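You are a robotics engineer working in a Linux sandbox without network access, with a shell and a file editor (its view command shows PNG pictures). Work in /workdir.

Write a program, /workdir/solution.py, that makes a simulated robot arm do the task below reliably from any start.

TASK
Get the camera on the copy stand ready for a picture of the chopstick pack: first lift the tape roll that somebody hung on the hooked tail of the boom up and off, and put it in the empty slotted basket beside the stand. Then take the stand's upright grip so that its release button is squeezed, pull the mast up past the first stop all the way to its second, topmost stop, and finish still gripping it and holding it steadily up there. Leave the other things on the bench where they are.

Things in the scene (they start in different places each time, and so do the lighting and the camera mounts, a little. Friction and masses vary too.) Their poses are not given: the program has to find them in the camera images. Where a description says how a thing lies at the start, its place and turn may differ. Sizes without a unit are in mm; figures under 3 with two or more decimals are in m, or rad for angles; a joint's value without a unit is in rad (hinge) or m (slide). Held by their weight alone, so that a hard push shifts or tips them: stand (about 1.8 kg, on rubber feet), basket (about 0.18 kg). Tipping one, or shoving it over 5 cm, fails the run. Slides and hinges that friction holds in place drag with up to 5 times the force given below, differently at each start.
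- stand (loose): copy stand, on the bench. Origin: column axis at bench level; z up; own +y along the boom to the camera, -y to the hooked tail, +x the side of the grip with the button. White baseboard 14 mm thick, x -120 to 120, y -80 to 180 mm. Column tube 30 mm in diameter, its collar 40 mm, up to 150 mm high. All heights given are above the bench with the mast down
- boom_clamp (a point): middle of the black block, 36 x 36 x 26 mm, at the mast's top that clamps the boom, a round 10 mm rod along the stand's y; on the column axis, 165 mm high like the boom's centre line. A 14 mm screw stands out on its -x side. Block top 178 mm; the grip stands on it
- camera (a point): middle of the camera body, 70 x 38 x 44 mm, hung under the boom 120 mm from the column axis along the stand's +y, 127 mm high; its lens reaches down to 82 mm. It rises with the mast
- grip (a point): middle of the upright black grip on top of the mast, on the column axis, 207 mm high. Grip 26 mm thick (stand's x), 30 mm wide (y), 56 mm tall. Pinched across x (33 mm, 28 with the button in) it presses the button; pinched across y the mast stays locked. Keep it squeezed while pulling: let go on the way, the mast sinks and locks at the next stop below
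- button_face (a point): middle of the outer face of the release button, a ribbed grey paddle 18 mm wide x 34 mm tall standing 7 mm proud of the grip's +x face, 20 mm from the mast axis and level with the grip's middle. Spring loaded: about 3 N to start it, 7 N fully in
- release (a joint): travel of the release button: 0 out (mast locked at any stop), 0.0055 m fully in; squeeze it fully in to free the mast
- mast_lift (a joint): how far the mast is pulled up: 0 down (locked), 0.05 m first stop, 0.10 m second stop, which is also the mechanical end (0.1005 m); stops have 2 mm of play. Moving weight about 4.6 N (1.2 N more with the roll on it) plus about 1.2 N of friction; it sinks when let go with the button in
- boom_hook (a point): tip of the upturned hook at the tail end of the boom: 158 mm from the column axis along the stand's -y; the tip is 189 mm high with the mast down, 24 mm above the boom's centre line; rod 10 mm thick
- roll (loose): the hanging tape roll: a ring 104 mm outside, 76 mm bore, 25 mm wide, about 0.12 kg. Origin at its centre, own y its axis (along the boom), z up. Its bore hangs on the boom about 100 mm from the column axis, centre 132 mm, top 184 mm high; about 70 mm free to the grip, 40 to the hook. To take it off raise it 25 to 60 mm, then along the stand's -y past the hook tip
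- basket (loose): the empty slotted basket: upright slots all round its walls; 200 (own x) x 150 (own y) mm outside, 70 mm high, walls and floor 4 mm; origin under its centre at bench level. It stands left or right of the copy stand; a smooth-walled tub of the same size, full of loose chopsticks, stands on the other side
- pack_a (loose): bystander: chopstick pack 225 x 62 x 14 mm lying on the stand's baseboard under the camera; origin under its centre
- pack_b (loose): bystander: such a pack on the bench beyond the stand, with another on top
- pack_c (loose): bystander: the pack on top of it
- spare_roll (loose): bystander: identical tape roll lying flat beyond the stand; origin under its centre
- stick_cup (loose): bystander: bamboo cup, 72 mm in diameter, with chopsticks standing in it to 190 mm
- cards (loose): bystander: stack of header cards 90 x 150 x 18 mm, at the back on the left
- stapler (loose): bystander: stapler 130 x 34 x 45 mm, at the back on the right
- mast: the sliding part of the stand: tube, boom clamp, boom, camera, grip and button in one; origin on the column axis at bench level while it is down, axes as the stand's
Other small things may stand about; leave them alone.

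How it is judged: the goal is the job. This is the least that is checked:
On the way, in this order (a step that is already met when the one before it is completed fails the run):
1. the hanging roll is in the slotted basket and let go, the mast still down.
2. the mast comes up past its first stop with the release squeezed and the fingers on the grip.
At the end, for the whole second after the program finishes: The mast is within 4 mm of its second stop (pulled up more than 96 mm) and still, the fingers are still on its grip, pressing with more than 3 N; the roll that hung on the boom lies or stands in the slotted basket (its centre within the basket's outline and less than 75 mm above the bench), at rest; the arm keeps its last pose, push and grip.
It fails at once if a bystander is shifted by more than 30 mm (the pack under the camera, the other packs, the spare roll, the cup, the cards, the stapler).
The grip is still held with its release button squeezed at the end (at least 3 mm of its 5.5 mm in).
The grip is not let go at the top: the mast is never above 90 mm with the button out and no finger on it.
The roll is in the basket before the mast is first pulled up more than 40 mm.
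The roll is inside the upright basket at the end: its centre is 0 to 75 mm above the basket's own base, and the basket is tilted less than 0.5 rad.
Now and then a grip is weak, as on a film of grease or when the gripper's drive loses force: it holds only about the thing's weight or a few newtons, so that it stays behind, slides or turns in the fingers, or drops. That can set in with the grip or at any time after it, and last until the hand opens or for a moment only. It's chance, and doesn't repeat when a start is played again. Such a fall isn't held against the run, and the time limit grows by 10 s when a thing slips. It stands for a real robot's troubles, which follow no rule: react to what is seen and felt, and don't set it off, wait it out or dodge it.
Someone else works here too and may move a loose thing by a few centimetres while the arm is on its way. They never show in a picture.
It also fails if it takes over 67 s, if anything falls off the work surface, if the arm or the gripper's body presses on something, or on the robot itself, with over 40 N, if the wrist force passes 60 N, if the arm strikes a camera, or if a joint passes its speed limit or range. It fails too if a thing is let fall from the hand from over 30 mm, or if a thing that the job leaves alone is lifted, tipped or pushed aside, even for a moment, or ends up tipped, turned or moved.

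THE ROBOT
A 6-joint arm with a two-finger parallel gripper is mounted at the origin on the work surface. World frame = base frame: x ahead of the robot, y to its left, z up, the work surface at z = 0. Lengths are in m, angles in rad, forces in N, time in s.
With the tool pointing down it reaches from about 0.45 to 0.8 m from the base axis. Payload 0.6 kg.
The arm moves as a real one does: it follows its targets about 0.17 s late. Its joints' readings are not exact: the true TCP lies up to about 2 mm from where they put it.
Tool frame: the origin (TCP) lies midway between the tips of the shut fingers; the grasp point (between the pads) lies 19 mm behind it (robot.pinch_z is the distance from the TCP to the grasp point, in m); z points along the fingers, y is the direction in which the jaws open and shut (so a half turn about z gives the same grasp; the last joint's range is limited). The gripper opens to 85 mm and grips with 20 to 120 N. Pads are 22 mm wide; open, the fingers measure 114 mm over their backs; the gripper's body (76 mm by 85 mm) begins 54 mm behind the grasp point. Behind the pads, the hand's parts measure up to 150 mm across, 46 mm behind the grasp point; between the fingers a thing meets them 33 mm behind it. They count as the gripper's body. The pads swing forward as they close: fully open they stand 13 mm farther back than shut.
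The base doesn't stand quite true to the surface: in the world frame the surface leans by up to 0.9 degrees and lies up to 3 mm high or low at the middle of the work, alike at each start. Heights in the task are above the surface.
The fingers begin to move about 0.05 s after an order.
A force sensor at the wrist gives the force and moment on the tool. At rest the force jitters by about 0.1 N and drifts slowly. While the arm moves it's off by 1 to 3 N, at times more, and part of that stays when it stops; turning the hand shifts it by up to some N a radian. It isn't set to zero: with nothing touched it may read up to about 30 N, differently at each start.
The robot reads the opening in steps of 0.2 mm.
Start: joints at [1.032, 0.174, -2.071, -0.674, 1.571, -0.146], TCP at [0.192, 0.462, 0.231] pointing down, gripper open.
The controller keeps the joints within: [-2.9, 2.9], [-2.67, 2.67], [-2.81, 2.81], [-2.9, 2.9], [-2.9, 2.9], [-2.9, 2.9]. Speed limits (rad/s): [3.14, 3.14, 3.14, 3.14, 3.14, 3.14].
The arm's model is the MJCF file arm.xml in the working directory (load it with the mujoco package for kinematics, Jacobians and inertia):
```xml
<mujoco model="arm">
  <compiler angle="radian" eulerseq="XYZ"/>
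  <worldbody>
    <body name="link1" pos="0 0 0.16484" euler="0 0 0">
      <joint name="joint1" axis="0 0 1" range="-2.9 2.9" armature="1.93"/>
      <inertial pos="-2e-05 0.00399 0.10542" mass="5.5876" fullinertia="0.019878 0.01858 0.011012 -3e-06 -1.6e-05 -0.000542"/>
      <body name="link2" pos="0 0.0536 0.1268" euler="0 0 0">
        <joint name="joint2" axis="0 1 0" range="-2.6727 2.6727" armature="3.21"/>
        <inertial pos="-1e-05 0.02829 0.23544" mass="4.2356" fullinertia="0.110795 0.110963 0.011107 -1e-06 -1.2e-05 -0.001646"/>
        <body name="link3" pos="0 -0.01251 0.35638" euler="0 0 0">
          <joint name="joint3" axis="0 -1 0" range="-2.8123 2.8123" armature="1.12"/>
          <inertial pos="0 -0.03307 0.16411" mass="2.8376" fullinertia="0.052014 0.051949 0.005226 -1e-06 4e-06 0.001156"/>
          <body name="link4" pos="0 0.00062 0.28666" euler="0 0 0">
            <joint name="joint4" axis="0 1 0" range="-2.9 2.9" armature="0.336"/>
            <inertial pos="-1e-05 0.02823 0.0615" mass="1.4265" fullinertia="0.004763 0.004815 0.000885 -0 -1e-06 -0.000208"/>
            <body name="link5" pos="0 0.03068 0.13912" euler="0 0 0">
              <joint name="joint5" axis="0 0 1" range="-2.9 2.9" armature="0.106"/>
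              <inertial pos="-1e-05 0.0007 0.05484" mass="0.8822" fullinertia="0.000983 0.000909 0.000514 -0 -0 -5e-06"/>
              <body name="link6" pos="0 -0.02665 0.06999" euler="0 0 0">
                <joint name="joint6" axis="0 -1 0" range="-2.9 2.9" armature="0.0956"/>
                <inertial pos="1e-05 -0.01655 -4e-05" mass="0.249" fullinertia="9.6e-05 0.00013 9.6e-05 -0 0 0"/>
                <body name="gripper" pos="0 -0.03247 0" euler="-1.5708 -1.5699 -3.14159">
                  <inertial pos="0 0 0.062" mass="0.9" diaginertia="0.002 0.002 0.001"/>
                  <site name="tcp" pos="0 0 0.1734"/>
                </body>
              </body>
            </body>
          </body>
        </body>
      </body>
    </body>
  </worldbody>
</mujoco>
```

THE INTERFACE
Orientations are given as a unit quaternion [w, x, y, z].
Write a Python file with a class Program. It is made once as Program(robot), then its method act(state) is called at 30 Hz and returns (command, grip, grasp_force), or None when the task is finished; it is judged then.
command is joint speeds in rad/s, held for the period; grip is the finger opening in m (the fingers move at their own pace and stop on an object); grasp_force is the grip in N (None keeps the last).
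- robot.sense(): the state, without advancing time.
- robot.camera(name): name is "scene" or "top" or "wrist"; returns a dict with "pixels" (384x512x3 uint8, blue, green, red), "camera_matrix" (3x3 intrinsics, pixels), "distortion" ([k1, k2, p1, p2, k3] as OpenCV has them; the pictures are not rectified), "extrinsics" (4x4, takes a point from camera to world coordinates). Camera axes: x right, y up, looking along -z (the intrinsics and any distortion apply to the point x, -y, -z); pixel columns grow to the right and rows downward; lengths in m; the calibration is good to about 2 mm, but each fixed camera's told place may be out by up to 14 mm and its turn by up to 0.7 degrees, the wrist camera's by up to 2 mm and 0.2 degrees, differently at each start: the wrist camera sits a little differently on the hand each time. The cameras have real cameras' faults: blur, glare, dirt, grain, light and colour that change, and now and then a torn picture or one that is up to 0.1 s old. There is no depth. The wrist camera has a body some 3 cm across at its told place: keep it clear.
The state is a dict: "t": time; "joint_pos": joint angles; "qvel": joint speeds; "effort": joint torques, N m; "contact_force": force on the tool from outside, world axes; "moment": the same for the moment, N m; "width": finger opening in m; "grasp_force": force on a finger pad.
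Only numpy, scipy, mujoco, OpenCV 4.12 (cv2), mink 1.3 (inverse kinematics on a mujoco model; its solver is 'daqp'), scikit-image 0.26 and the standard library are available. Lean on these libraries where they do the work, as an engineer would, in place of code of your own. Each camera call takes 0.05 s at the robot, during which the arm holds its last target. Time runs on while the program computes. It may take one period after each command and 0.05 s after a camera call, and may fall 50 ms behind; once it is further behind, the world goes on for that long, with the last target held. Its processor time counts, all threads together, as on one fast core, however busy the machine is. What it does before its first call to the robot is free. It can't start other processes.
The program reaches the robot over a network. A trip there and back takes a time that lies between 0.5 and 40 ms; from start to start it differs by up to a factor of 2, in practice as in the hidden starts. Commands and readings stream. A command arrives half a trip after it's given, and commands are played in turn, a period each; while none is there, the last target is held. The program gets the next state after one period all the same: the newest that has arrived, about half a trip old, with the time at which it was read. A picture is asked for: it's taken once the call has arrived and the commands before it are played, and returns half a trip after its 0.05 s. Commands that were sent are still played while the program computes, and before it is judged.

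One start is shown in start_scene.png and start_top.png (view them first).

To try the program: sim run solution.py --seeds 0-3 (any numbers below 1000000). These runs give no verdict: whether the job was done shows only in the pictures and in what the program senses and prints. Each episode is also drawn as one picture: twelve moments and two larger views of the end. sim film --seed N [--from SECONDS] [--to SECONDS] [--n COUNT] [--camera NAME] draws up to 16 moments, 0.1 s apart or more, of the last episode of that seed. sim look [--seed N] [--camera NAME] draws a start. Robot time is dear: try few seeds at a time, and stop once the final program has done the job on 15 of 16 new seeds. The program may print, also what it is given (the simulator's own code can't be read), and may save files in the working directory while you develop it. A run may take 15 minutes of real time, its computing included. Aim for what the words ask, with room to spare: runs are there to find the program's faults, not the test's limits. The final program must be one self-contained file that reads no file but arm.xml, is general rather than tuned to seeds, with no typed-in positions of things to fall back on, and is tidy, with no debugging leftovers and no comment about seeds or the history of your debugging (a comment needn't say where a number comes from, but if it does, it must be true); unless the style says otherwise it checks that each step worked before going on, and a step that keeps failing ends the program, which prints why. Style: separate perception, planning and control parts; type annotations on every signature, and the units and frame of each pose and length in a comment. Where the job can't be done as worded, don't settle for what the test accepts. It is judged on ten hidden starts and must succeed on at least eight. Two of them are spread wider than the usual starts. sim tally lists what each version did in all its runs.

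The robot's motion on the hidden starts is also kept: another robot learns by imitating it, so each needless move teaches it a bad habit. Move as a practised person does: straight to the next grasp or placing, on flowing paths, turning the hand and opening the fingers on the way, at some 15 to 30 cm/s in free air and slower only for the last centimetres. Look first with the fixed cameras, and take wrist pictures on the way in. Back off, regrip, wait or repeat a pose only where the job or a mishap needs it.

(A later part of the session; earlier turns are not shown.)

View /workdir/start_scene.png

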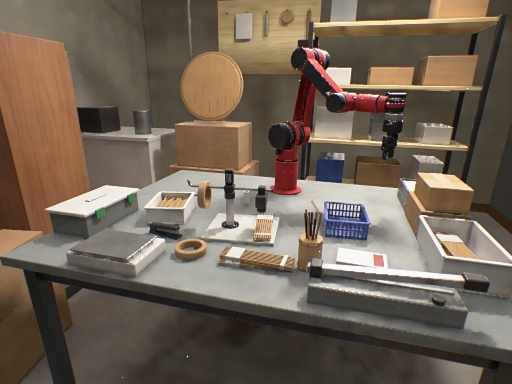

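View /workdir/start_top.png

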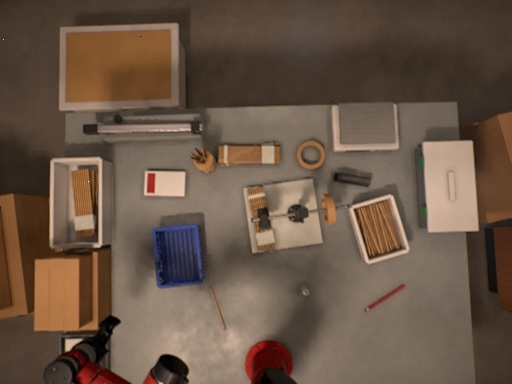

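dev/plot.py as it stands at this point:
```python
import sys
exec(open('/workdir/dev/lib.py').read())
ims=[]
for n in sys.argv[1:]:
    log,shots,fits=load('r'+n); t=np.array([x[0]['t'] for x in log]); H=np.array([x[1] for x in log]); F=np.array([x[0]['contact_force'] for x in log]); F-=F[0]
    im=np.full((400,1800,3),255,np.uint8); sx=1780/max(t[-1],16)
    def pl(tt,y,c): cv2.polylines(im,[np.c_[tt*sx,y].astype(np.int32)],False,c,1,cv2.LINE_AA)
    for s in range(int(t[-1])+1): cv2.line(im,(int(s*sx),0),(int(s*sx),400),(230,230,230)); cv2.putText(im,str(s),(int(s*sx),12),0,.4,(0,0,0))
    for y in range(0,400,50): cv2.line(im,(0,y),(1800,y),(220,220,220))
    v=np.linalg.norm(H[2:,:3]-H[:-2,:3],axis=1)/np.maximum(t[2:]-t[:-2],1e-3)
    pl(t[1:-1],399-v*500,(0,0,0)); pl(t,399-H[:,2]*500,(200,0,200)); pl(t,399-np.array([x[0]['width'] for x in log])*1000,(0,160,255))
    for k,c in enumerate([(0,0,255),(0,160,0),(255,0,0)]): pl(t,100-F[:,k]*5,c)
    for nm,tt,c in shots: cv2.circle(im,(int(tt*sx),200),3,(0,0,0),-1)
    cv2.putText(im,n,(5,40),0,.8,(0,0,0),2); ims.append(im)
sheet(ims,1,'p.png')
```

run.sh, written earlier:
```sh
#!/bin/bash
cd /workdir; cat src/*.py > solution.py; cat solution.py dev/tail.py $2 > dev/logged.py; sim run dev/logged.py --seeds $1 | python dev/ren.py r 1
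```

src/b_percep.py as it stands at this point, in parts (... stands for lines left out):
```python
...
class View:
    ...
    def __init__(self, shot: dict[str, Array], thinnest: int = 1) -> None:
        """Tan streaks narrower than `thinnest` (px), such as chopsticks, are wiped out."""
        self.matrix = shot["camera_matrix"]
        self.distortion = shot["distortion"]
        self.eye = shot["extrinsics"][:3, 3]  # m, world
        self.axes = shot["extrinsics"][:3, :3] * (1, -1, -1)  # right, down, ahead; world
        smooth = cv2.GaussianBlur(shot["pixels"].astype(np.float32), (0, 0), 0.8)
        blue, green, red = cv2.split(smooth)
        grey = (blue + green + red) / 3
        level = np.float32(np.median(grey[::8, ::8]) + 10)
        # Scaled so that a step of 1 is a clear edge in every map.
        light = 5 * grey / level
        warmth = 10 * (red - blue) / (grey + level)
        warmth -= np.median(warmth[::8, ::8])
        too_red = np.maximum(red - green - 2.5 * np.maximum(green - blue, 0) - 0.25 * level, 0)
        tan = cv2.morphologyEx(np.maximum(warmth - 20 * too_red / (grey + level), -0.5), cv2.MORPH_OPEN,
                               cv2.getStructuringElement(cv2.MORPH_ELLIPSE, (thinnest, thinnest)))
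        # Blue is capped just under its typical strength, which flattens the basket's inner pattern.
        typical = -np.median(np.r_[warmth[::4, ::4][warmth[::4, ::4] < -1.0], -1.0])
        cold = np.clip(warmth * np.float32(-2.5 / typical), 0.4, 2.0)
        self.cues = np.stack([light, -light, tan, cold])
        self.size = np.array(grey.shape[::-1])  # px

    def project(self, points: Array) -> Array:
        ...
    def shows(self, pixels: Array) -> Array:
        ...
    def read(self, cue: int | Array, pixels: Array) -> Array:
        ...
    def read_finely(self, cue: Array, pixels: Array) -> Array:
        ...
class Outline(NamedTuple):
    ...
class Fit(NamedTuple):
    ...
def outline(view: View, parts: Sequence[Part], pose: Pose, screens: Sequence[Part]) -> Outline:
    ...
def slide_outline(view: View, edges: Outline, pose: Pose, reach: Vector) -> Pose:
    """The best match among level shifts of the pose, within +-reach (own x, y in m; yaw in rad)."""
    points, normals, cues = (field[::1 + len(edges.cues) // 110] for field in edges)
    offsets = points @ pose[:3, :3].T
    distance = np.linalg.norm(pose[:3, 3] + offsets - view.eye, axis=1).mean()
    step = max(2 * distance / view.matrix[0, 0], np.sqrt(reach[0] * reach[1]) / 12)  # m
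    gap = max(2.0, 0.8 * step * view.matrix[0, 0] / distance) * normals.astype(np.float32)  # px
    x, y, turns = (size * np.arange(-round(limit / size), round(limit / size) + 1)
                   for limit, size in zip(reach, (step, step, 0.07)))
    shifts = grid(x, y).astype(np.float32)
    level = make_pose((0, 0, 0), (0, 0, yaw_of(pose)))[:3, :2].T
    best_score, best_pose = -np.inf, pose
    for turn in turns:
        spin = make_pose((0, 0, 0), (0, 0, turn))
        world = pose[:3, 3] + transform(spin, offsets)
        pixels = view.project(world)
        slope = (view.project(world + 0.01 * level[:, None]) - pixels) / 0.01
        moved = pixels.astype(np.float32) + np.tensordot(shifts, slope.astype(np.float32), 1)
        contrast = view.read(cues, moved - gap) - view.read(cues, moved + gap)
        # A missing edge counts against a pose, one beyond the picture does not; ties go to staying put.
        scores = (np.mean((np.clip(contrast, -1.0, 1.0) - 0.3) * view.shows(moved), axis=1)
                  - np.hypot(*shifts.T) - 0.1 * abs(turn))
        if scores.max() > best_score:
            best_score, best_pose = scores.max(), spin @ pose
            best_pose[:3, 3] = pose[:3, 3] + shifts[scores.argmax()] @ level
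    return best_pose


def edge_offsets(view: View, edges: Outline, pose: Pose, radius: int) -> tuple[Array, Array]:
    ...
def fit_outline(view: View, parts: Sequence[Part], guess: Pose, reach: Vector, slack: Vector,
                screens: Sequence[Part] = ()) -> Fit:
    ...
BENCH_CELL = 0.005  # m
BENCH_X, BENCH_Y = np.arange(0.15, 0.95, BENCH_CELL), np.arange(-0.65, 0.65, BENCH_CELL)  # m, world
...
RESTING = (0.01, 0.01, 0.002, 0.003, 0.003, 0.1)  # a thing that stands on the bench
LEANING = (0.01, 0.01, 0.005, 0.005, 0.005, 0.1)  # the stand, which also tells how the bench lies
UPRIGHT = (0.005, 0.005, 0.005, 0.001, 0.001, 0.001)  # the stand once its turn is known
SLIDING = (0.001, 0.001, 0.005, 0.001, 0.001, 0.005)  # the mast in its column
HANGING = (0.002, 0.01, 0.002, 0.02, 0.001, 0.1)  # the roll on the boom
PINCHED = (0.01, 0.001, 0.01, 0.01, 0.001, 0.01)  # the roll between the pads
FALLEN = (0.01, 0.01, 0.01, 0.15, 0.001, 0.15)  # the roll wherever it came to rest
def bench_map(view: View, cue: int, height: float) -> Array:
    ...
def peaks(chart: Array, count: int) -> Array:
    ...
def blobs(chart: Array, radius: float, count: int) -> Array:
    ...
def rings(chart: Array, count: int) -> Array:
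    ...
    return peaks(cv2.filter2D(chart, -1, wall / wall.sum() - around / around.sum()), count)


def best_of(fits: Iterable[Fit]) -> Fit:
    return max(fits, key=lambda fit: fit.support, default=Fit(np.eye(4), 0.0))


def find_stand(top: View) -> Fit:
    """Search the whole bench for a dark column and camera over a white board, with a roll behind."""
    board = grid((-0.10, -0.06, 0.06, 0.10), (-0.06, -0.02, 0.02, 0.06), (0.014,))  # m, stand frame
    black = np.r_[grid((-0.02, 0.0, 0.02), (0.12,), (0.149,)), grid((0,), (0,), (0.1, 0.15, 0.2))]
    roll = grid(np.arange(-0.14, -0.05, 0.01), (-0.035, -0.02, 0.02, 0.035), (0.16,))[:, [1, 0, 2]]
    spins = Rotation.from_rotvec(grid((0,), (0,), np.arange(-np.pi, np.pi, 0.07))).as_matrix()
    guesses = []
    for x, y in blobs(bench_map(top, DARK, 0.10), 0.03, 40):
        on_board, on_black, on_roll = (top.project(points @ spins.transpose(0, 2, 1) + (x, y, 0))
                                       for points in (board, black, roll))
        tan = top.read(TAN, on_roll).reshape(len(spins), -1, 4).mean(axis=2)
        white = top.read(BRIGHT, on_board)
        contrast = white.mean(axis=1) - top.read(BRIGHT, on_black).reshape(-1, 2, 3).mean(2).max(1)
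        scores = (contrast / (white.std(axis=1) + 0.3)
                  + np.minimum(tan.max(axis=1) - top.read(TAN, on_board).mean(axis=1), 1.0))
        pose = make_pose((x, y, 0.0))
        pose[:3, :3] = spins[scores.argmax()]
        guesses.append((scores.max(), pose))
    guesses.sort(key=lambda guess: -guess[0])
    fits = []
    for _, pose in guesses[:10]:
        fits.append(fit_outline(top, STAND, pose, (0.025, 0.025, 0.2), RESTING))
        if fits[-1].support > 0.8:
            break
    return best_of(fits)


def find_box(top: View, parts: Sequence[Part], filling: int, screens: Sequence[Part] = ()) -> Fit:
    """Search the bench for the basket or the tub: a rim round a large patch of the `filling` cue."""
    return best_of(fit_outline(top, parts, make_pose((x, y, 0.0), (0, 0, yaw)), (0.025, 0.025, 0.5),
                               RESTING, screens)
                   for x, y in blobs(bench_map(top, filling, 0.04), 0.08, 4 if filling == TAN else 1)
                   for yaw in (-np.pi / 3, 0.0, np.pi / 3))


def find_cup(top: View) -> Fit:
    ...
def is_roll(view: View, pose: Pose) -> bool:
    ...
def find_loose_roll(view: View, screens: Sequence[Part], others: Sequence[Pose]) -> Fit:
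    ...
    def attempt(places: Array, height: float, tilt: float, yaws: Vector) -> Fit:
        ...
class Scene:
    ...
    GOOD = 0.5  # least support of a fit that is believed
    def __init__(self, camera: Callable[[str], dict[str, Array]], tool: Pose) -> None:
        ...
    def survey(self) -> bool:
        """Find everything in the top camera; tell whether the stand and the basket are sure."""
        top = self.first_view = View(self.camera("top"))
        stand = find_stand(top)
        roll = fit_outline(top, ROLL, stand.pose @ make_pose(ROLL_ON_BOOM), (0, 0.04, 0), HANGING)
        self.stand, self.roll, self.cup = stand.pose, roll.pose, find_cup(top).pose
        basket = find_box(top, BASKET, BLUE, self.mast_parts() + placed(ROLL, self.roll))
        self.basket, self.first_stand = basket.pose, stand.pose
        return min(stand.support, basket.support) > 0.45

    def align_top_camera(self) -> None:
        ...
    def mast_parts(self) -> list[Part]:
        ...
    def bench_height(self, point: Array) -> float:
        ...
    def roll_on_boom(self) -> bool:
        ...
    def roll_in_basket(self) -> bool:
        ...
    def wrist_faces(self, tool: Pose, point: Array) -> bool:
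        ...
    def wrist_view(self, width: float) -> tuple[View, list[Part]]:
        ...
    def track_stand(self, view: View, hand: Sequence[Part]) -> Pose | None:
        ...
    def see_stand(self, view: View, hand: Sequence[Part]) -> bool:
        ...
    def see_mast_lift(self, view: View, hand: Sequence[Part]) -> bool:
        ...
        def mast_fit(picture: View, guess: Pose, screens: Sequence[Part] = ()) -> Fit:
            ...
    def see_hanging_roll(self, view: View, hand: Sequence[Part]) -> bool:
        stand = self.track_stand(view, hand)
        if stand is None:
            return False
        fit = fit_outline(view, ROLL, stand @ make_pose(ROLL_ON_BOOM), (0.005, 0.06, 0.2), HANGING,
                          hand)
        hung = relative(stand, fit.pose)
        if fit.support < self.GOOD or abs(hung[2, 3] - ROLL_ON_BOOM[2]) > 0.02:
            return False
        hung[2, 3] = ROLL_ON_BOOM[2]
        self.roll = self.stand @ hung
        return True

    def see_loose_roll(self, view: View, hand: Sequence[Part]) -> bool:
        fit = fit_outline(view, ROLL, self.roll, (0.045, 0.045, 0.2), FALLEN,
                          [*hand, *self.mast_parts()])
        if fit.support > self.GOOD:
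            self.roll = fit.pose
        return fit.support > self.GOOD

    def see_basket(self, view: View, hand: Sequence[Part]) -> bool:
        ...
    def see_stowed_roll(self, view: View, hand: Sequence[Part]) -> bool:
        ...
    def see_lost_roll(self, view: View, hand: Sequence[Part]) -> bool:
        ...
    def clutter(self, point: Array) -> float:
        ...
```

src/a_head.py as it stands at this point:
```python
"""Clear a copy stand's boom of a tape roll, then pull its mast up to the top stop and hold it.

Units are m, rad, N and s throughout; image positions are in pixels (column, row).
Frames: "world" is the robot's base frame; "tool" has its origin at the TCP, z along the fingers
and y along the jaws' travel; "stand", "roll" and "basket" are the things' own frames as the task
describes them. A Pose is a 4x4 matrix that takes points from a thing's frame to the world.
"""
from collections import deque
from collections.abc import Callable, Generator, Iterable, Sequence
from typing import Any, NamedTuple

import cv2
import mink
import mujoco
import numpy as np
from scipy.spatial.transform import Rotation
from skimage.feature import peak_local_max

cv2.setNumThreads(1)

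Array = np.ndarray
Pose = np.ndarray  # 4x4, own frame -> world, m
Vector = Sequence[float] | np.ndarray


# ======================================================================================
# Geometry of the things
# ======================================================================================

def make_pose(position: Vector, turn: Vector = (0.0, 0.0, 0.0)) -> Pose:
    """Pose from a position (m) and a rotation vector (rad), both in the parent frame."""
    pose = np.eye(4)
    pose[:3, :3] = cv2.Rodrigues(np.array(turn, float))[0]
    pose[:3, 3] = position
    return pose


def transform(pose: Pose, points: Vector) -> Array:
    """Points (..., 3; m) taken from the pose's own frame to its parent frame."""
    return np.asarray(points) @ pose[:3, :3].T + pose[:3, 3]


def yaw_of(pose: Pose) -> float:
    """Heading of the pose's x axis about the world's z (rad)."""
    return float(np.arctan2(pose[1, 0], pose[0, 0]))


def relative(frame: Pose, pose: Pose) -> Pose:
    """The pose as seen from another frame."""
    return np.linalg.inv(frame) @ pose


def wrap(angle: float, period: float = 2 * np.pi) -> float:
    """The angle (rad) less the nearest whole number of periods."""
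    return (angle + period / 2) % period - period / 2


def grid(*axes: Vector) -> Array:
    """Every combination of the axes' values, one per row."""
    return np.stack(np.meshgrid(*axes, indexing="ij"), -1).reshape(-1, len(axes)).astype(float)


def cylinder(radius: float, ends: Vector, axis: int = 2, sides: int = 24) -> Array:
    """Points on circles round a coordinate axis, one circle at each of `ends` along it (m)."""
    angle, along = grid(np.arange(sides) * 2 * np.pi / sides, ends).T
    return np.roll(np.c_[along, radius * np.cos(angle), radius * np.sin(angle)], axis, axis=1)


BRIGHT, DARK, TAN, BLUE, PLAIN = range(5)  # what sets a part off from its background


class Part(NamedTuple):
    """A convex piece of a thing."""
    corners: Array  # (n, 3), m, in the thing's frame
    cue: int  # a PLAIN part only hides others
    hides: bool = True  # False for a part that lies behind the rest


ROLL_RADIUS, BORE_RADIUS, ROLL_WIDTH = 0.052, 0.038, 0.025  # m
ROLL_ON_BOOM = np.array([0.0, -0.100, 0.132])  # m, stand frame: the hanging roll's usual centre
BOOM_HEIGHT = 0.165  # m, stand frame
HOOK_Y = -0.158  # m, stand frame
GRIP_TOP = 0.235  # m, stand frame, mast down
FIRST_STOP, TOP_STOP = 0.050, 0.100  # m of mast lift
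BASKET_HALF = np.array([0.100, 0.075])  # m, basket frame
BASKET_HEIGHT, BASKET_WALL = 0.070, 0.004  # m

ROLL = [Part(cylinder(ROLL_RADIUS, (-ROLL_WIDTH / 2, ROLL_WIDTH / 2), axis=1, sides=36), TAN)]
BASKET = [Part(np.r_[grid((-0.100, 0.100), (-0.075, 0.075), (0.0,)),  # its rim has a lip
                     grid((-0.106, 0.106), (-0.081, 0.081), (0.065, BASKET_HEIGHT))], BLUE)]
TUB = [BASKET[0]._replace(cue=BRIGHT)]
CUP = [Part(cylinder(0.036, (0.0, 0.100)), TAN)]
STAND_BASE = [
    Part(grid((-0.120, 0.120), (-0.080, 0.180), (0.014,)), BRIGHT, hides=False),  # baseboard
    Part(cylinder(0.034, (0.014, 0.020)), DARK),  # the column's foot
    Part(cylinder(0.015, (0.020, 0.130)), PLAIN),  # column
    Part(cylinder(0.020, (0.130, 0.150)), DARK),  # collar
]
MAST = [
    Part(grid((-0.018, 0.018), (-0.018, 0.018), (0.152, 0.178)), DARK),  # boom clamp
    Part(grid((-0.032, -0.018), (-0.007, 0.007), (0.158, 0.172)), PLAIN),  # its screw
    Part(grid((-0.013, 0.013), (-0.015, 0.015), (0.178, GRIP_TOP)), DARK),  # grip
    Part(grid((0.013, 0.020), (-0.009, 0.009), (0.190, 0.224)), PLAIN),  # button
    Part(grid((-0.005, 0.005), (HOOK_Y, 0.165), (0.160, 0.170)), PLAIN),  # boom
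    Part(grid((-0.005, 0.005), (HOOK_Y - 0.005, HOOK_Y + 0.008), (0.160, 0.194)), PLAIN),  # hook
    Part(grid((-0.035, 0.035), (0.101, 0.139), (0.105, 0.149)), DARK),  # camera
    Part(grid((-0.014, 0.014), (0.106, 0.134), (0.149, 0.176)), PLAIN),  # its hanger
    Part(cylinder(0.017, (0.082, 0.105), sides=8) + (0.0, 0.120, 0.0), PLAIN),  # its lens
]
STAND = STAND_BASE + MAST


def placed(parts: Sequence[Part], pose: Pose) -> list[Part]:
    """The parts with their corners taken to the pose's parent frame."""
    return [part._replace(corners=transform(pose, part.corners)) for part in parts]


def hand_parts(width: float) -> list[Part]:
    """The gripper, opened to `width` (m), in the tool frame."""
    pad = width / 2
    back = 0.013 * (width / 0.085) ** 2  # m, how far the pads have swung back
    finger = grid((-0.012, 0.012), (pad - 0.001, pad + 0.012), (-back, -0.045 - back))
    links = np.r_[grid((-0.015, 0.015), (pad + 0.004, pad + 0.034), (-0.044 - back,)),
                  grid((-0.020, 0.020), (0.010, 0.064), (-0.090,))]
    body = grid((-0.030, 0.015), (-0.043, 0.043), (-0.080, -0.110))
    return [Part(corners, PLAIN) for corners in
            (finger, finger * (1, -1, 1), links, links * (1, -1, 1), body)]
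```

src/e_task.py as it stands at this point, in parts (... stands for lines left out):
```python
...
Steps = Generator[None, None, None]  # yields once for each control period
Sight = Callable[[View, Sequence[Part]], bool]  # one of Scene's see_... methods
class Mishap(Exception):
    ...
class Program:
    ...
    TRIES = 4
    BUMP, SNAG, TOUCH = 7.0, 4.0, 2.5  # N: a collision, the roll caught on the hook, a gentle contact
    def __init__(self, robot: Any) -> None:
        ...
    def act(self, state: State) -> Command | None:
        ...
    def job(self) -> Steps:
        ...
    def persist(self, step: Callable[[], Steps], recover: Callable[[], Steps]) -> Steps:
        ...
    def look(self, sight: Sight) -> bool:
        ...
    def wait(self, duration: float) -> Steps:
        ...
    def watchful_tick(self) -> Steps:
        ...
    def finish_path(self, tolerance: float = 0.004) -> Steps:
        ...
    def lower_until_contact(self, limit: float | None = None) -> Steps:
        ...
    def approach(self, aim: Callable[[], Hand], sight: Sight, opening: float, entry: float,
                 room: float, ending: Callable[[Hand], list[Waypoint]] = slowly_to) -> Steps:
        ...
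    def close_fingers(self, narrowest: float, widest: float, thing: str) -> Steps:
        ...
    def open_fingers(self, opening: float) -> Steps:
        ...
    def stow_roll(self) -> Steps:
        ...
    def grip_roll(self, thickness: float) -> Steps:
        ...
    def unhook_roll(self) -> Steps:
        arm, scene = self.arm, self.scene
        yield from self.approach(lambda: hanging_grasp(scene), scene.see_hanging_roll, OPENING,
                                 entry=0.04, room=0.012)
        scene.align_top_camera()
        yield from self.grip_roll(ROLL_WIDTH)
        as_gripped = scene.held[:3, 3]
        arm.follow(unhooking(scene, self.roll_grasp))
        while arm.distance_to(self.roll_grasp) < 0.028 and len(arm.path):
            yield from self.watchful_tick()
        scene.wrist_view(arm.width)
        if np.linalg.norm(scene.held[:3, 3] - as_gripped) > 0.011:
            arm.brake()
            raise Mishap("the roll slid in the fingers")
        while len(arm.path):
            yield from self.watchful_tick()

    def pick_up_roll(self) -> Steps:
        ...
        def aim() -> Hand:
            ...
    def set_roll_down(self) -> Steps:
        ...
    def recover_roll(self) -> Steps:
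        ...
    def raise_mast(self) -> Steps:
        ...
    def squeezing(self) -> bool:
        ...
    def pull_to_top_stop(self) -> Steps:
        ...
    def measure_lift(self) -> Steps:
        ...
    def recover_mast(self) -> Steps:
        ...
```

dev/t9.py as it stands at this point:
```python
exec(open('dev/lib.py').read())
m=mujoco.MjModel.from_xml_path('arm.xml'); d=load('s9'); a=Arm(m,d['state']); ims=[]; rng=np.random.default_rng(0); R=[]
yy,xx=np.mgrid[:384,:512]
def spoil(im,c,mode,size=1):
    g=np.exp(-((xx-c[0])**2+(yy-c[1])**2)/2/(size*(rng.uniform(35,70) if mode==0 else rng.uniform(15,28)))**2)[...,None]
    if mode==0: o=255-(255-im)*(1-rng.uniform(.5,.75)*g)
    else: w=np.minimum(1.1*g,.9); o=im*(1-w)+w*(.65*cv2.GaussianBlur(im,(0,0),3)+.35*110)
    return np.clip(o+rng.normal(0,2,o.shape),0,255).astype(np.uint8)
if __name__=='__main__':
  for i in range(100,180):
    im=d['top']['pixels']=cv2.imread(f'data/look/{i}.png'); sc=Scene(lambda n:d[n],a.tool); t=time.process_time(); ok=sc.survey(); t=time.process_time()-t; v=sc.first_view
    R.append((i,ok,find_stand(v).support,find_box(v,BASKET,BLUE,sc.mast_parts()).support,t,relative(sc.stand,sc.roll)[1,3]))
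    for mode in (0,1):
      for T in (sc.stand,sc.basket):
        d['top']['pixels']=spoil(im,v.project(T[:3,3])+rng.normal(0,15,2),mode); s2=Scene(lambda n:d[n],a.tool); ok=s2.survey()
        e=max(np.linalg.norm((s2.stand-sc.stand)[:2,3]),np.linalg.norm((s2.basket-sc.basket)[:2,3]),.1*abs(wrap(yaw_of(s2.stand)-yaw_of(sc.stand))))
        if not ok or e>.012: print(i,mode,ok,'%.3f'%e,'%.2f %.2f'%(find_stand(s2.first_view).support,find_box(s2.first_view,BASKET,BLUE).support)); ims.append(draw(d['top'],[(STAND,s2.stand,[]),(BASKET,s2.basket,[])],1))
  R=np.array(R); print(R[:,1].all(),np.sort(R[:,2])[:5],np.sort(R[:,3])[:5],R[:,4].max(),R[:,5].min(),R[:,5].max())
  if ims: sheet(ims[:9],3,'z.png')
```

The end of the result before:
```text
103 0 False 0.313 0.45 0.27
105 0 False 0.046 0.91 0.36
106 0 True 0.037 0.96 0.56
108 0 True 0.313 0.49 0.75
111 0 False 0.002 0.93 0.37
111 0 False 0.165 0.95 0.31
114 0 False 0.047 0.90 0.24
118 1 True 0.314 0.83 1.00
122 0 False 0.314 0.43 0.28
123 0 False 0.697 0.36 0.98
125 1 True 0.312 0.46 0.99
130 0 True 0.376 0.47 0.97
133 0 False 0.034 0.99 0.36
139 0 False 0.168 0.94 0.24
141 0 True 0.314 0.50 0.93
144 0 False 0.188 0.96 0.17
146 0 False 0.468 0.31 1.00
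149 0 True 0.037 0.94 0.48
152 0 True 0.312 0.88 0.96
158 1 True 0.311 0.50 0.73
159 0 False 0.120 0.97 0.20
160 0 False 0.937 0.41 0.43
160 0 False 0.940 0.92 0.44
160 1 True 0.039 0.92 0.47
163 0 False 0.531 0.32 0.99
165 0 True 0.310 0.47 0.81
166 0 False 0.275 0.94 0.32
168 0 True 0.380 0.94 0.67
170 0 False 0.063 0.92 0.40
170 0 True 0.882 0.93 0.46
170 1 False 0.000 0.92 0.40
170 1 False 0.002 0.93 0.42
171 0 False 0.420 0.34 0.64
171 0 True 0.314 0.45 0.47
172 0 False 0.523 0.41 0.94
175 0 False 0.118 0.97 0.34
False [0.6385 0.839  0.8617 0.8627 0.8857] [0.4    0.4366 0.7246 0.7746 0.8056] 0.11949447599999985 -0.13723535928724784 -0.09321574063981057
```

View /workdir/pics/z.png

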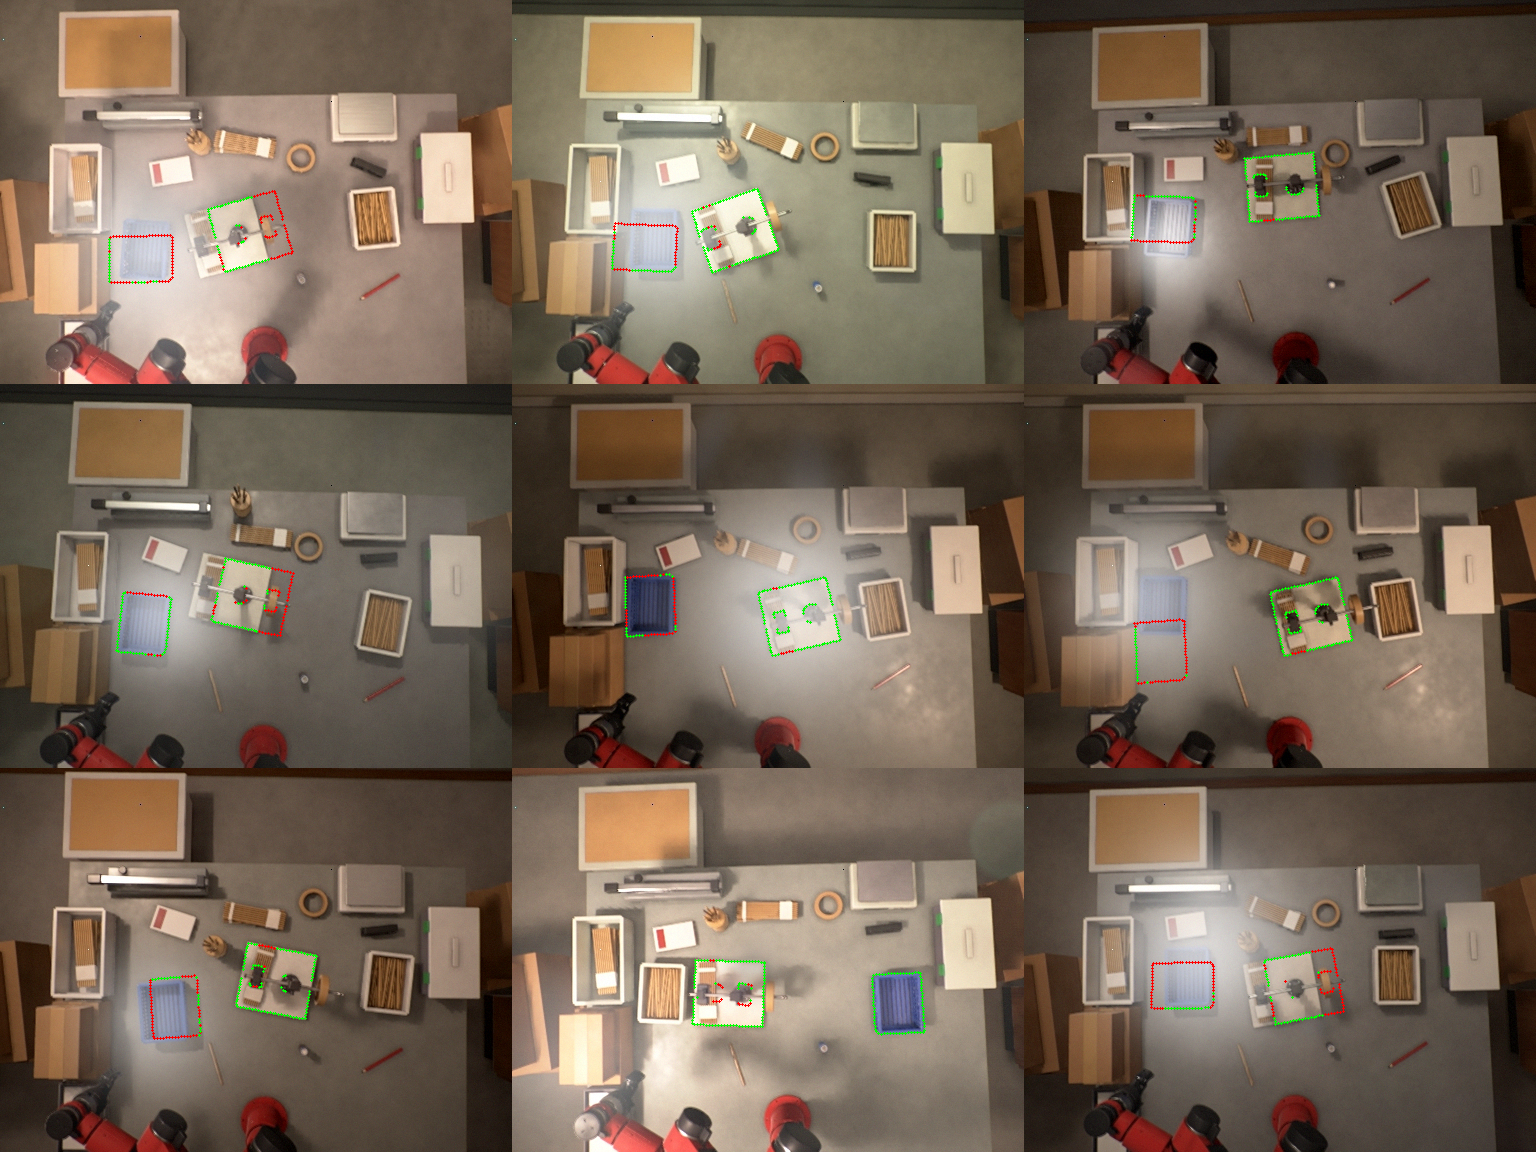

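```bash
cd /workdir; python - <<'E'
s=open('src/b_percep.py').read()
a=s.index("        # Blue is capped"); b=s.index("        self.size")
s=s[:a]+'''        self.cues = np.stack([light, -light, tan, np.maximum(-warmth, -0.3)])
        # Capping blue well under its full strength flattens the basket's inner pattern.
        self.caps = np.array([np.inf, np.inf, np.inf, np.inf], np.float32)
        self.caps[BLUE] = max(1.5, 0.5 * np.quantile(self.cues[BLUE, ::4, ::4], 0.99))
'''+s[b:]
s=s.replace("        contrast = view.read(cues, moved - gap) - view.read(cues, moved + gap)\n","        inner, outer = (np.minimum(view.read(cues, moved + side), view.caps[cues])\n                        for side in (-gap, gap))\n").replace("np.clip(contrast, -1.0, 1.0) - 0.3","np.clip(inner - outer, -1.0, 1.0) - 0.3")
a=s.index("def find_stand"); b=s.index("def find_box")
s=s[:a]+'''def fit_hanging_roll(view: View, stand: Pose, screens: Sequence[Part] = ()) -> Fit:
    """Search for the roll along the boom's tail."""
    return fit_outline(view, ROLL, stand @ make_pose(ROLL_ON_BOOM), (0.004, 0.05, 0.2), HANGING, screens)


def stand_guesses(top: View) -> list[Pose]:
    """Likely stand poses, best first: a dark column and camera over a white board, a roll behind."""
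    # Probe points, m, stand frame.
    board = grid((-0.10, -0.06, 0.06, 0.10), (-0.06, -0.02, 0.02, 0.06), (0.014,))
    black = np.r_[grid((-0.02, 0.0, 0.02), (0.12,), (0.149,)), grid((0,), (0,), (0.1, 0.15, 0.2))]
    roll = grid((-0.035, -0.02, 0.02, 0.035), np.arange(-0.13, -0.07, 0.01), (0.16,))
    spins = np.array([make_pose((0, 0, 0), (0, 0, yaw)) for yaw in np.linspace(0, 2 * np.pi, 90, False)])
    ranked = []
    for x, y in blobs(bench_map(top, DARK, 0.10), 0.03, 40):
        on_board, on_black, on_roll = (top.project(points @ spins[:, :3, :3].mT + (x, y, 0))
                                       for points in (board, black, roll))
        white = top.read(BRIGHT, on_board)
        dark = top.read(BRIGHT, on_black).reshape(-1, 2, 3).mean(axis=2).max(axis=1)
        tan = top.read(TAN, on_roll).reshape(len(spins), 4, -1).mean(axis=1).max(axis=1)
        scores = ((white.mean(axis=1) - dark) / (white.std(axis=1) + 0.3)
                  + np.minimum(tan - top.read(TAN, on_board).mean(axis=1), 1.0))
        best = int(scores.argmax())
        ranked += [(scores[turn], make_pose((x, y, 0.0)) @ spins[turn])
                   for turn in (best, best - len(spins) // 2)]
    return [pose for _, pose in sorted(ranked, key=lambda entry: -entry[0])]


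def find_stand(top: View) -> Fit:
    """Search the bench for the stand. It looks much alike from either end, so the roll counts too."""
    fits = []
    for guess in stand_guesses(top)[:12]:
        pose, support = fit_outline(top, STAND, guess, (0.025, 0.025, 0.2), RESTING)
        roll = fit_hanging_roll(top, pose)
        fits.append(Fit(pose, 0.75 * support + 0.25 * roll.support))
        if fits[-1].support > 0.85:
            break
    return best_of(fits)


'''+s[b:]
s=s.replace("4 if filling == TAN else 1","4 if filling == TAN else 2")
s=s.replace("fit_outline(top, ROLL, stand.pose @ make_pose(ROLL_ON_BOOM), (0, 0.04, 0), HANGING)","fit_hanging_roll(top, stand.pose)")
s=s.replace("self.stand, self.roll, self.cup = stand.pose, roll.pose, find_cup(top).pose","self.roll = roll.pose if roll.support > 0.7 else stand.pose @ make_pose(ROLL_ON_BOOM)\n        self.stand, self.cup = stand.pose, find_cup(top).pose")
s=s.replace('''fit_outline(view, ROLL, stand @ make_pose(ROLL_ON_BOOM), (0.005, 0.06, 0.2), HANGING,
                          hand)''',"fit_hanging_roll(view, stand, hand)")
open('src/b_percep.py','w').write(s)
s=open('src/a_head.py').read().replace("from scipy.spatial.transform import Rotation\n",""); open('src/a_head.py','w').write(s)
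E
OMP_NUM_THREADS=1 python dev/t9.py
cat > dev/t10.py <<'E'
__name__='x'
exec(open('dev/t9.py').read())
res={}
for n in ('r0','r2','r4','r5','r6','r7','r9','r11','rdrop8'):
    log,shots,fits=load(n)
    for f in fits:
        nm,t,c=shots[f[0]]
        if nm!='wrist' or f[3]<.6 or sum(g[0]==f[0] for g in fits)>4: continue
        P=[Part(*p) for p in f[1]]; S=[Part(*p) for p in f[4]]; key=(len(P),len(P[0].corners),f[7][1],f[7][3])
        ref=np.array([0,0,.2 if len(P)>1 else 0])
        for mode in (None,0,0,1,1):
            cc=dict(c)
            if mode is not None: cc['pixels']=spoil(c['pixels'],View(c).project(f[2][:3,3])+rng.normal(0,40,2),mode,1.3)
            F=fit_outline(View(cc,7),P,f[5],f[6],f[7],S); e=transform(F.pose,ref)-transform(f[2],ref)
            res.setdefault((key,str(mode)),[]).append((F.support,np.linalg.norm(e[:2])*1e3,abs(e[2])*1e3))
for k in sorted(res):
    r=np.array(res[k]); ok=r[:,0]>.5
    print(k,len(r),'miss',(~ok).sum(),'minsup',np.sort(r[:,0])[:3].round(2),'worst xy',np.sort(r[ok,1])[-3:].round(1),'z',np.sort(r[ok,2])[-2:].round(1))
E
OMP_NUM_THREADS=1 python dev/t10.py
```

```text
106 0 True 0.035 0.96 0.54
113 0 False 0.038 0.94 0.36
117 0 True 0.049 0.93 0.46
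122 0 False 0.038 0.93 0.40
123 0 False 0.678 0.37 0.87
123 0 True 0.037 0.93 0.43
130 0 False 0.635 0.40 0.99
133 0 False 0.038 0.98 0.35
146 0 False 0.470 0.35 0.97
154 0 True 0.043 0.94 0.46
156 0 False 0.007 0.86 0.39
160 0 True 0.475 0.46 0.96
160 0 True 0.029 0.92 0.51
161 0 False 0.036 0.95 0.44
163 0 False 0.391 0.35 0.97
164 0 False 0.037 0.89 0.39
171 0 True 0.382 0.46 0.95
171 0 False 0.035 0.97 0.42
171 1 True 0.049 0.95 1.00
171 1 True 0.049 0.97 0.99
172 0 True 0.522 0.45 1.00
True [0.786  0.8731 0.8826 0.8859 0.89  ] [0.5067 0.7183 0.7571 0.8382 0.8732] 0.18364265099999955 -0.11200401363742703 -0.09317081595281482
((1, 12, 0.01, 0.003), '0') 54 miss 0 minsup [0.74 0.74 0.74] worst xy [10.5 23.5 25.1] z [3.  3.4]
((1, 12, 0.01, 0.003), '1') 54 miss 0 minsup [0.75 0.76 0.79] worst xy [10.6 23.5 23.6] z [2.9 3.1]
((1, 12, 0.01, 0.003), 'None') 27 miss 0 minsup [0.75 0.75 0.8 ] worst xy [ 3.3 10.5 23.2] z [2.8 3.2]
((1, 72, 0.001, 0.01), '0') 72 miss 7 minsup [0.36 0.36 0.36] worst xy [0.7 0.7 0.8] z [1.7 3.4]
((1, 72, 0.001, 0.01), '1') 72 miss 0 minsup [0.64 0.65 0.7 ] worst xy [0.8 0.8 0.8] z [1. 1.]
((1, 72, 0.001, 0.01), 'None') 36 miss 0 minsup [0.74 0.77 0.78] worst xy [0.1 0.8 0.8] z [0.9 1.1]
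((1, 72, 0.01, 0.02), '0') 48 miss 11 minsup [0. 0. 0.] worst xy [1.  1.1 2.8] z [1.3 2. ]
((1, 72, 0.01, 0.02), '1') 48 miss 0 minsup [0.59 0.62 0.63] worst xy [1.  1.  1.7] z [1.1 1.5]
((1, 72, 0.01, 0.02), 'None') 24 miss 0 minsup [0.66 0.68 0.69] worst xy [0.  0.1 0.1] z [0.  0.1]
((1, 72, 0.01, 0.15), '0') 20 miss 2 minsup [0.29 0.39 0.62] worst xy [0.6 0.6 0.7] z [1.5 3.3]
((1, 72, 0.01, 0.15), '1') 20 miss 0 minsup [0.8  0.85 0.85] worst xy [0.4 0.4 0.4] z [1.  1.1]
((1, 72, 0.01, 0.15), 'None') 10 miss 0 minsup [0.84 0.89 0.89] worst xy [0. 0. 0.] z [0. 0.]
((13, 4, 0.01, 0.003), '0') 12 miss 0 minsup [0.67 0.69 0.71] worst xy [0.1 0.4 1. ] z [0.8 1.9]
((13, 4, 0.01, 0.003), '1') 12 miss 0 minsup [0.69 0.72 0.73] worst xy [0.1 0.1 0.2] z [0.2 0.3]
((13, 4, 0.01, 0.003), 'None') 6 miss 0 minsup [0.72 0.72 0.77] worst xy [0.  0.  0.1] z [0.  0.1]
((13, 4, 0.01, 0.005), '0') 70 miss 0 minsup [0.5  0.65 0.65] worst xy [1.4 1.4 1.5] z [1.2 1.5]
((13, 4, 0.01, 0.005), '1') 70 miss 0 minsup [0.62 0.65 0.65] worst xy [0.5 0.8 1.4] z [1.3 1.5]
((13, 4, 0.01, 0.005), 'None') 35 miss 0 minsup [0.65 0.68 0.7 ] worst xy [0. 0. 0.] z [0. 0.]
```

```bash
cd /workdir; python - <<'E'
s=open('src/b_percep.py').read()
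s=s.replace("    def see_loose_roll",'''    def see_loaded_boom(self, view: View, hand: Sequence[Part]) -> bool:
        """The stand is enough: where glare hides the roll, it keeps its last place on the boom."""
        hung, fixes = relative(self.stand, self.roll), len(self.levels)
        if not self.see_hanging_roll(view, hand):
            self.roll = self.stand @ hung
        return len(self.levels) > fixes

    def see_loose_roll''')
s=s.replace("(0.025, 0.025, 0.5),","(0.04, 0.04, 0.5),")
open('src/b_percep.py','w').write(s)
s=open('src/e_task.py').read().replace("hanging_grasp(scene), scene.see_hanging_roll","hanging_grasp(scene), scene.see_loaded_boom"); open('src/e_task.py','w').write(s)
E
cat > dev/t11.py <<'E'
__name__='x'
exec(open('dev/t9.py').read())
o=[]
for i in range(100,180):
    d['top']['pixels']=cv2.imread(f'data/look/{i}.png'); sc=Scene(lambda n:d[n],a.tool); t=time.process_time(); sc.survey(); t=time.process_time()-t; B=find_box(sc.first_view,BASKET,BLUE,sc.mast_parts())
    o.append((B.support,i,t,draw(d['top'],[(BASKET,B.pose,[])])[200:650,150:900]))
o.sort(); print([x[:3] for x in o[:4]]); sheet([x[3] for x in o[:2]],2,'z.png')
E
OMP_NUM_THREADS=1 python dev/t11.py; for s in 100 116 164 168; do dev/run.sh $s-$s | grep -v -e drawn -e "^1 run"; done; python dev/plot.py 100 116 164 168
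```

View /workdir/pics/z.png

View /workdir/pics/p.png

```text
[(0.7183098793029785, 133, 0.08438165200000025), (0.7571428418159485, 162, 0.08099222099999892), (0.8382353186607361, 127, 0.0869787440000005), (0.8732394576072693, 106, 0.08977721500000002)]
seed 100: ran (14.82 s, 0.06 s of it while the program computed)
  peaks (forces smoothed over 0.04 s; joint_speed as a share of its limit): {'wrist_N': 13.42, 'joint_speed': 0.36}
  printed:
    Done: the roll is in the basket and the mast is held at its top stop.
    drift in last 0.71 s [ 0.4 -0.3 -0.1] w 0.0268 pull 7.9
seed 116: ran (15.91 s, 0.17 s of it while the program computed)
  peaks (forces smoothed over 0.04 s; joint_speed as a share of its limit): {'wrist_N': 15.21, 'joint_speed': 0.35}
  printed:
    Done: the roll is in the basket and the mast is held at its top stop.
    drift in last 0.66 s [ 0.4 -0.   0.1] w 0.0268 pull 9.9
seed 164: ran (14.57 s, 0.07 s of it while the program computed)
  peaks (forces smoothed over 0.04 s; joint_speed as a share of its limit): {'wrist_N': 15.57, 'joint_speed': 0.5}
  printed:
    Done: the roll is in the basket and the mast is held at its top stop.
    drift in last 0.66 s [ 0.4 -0.3 -0.2] w 0.0268 pull 10.4
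seed 168: ran (16.98 s, 0.07 s of it while the program computed)
  peaks (forces smoothed over 0.04 s; joint_speed as a share of its limit): {'wrist_N': 14.07, 'joint_speed': 0.28}
  printed:
    Done: the roll is in the basket and the mast is held at its top stop.
    drift in last 0.66 s [ 0.5 -0.   0.1] w 0.0268 pull 6.9
```

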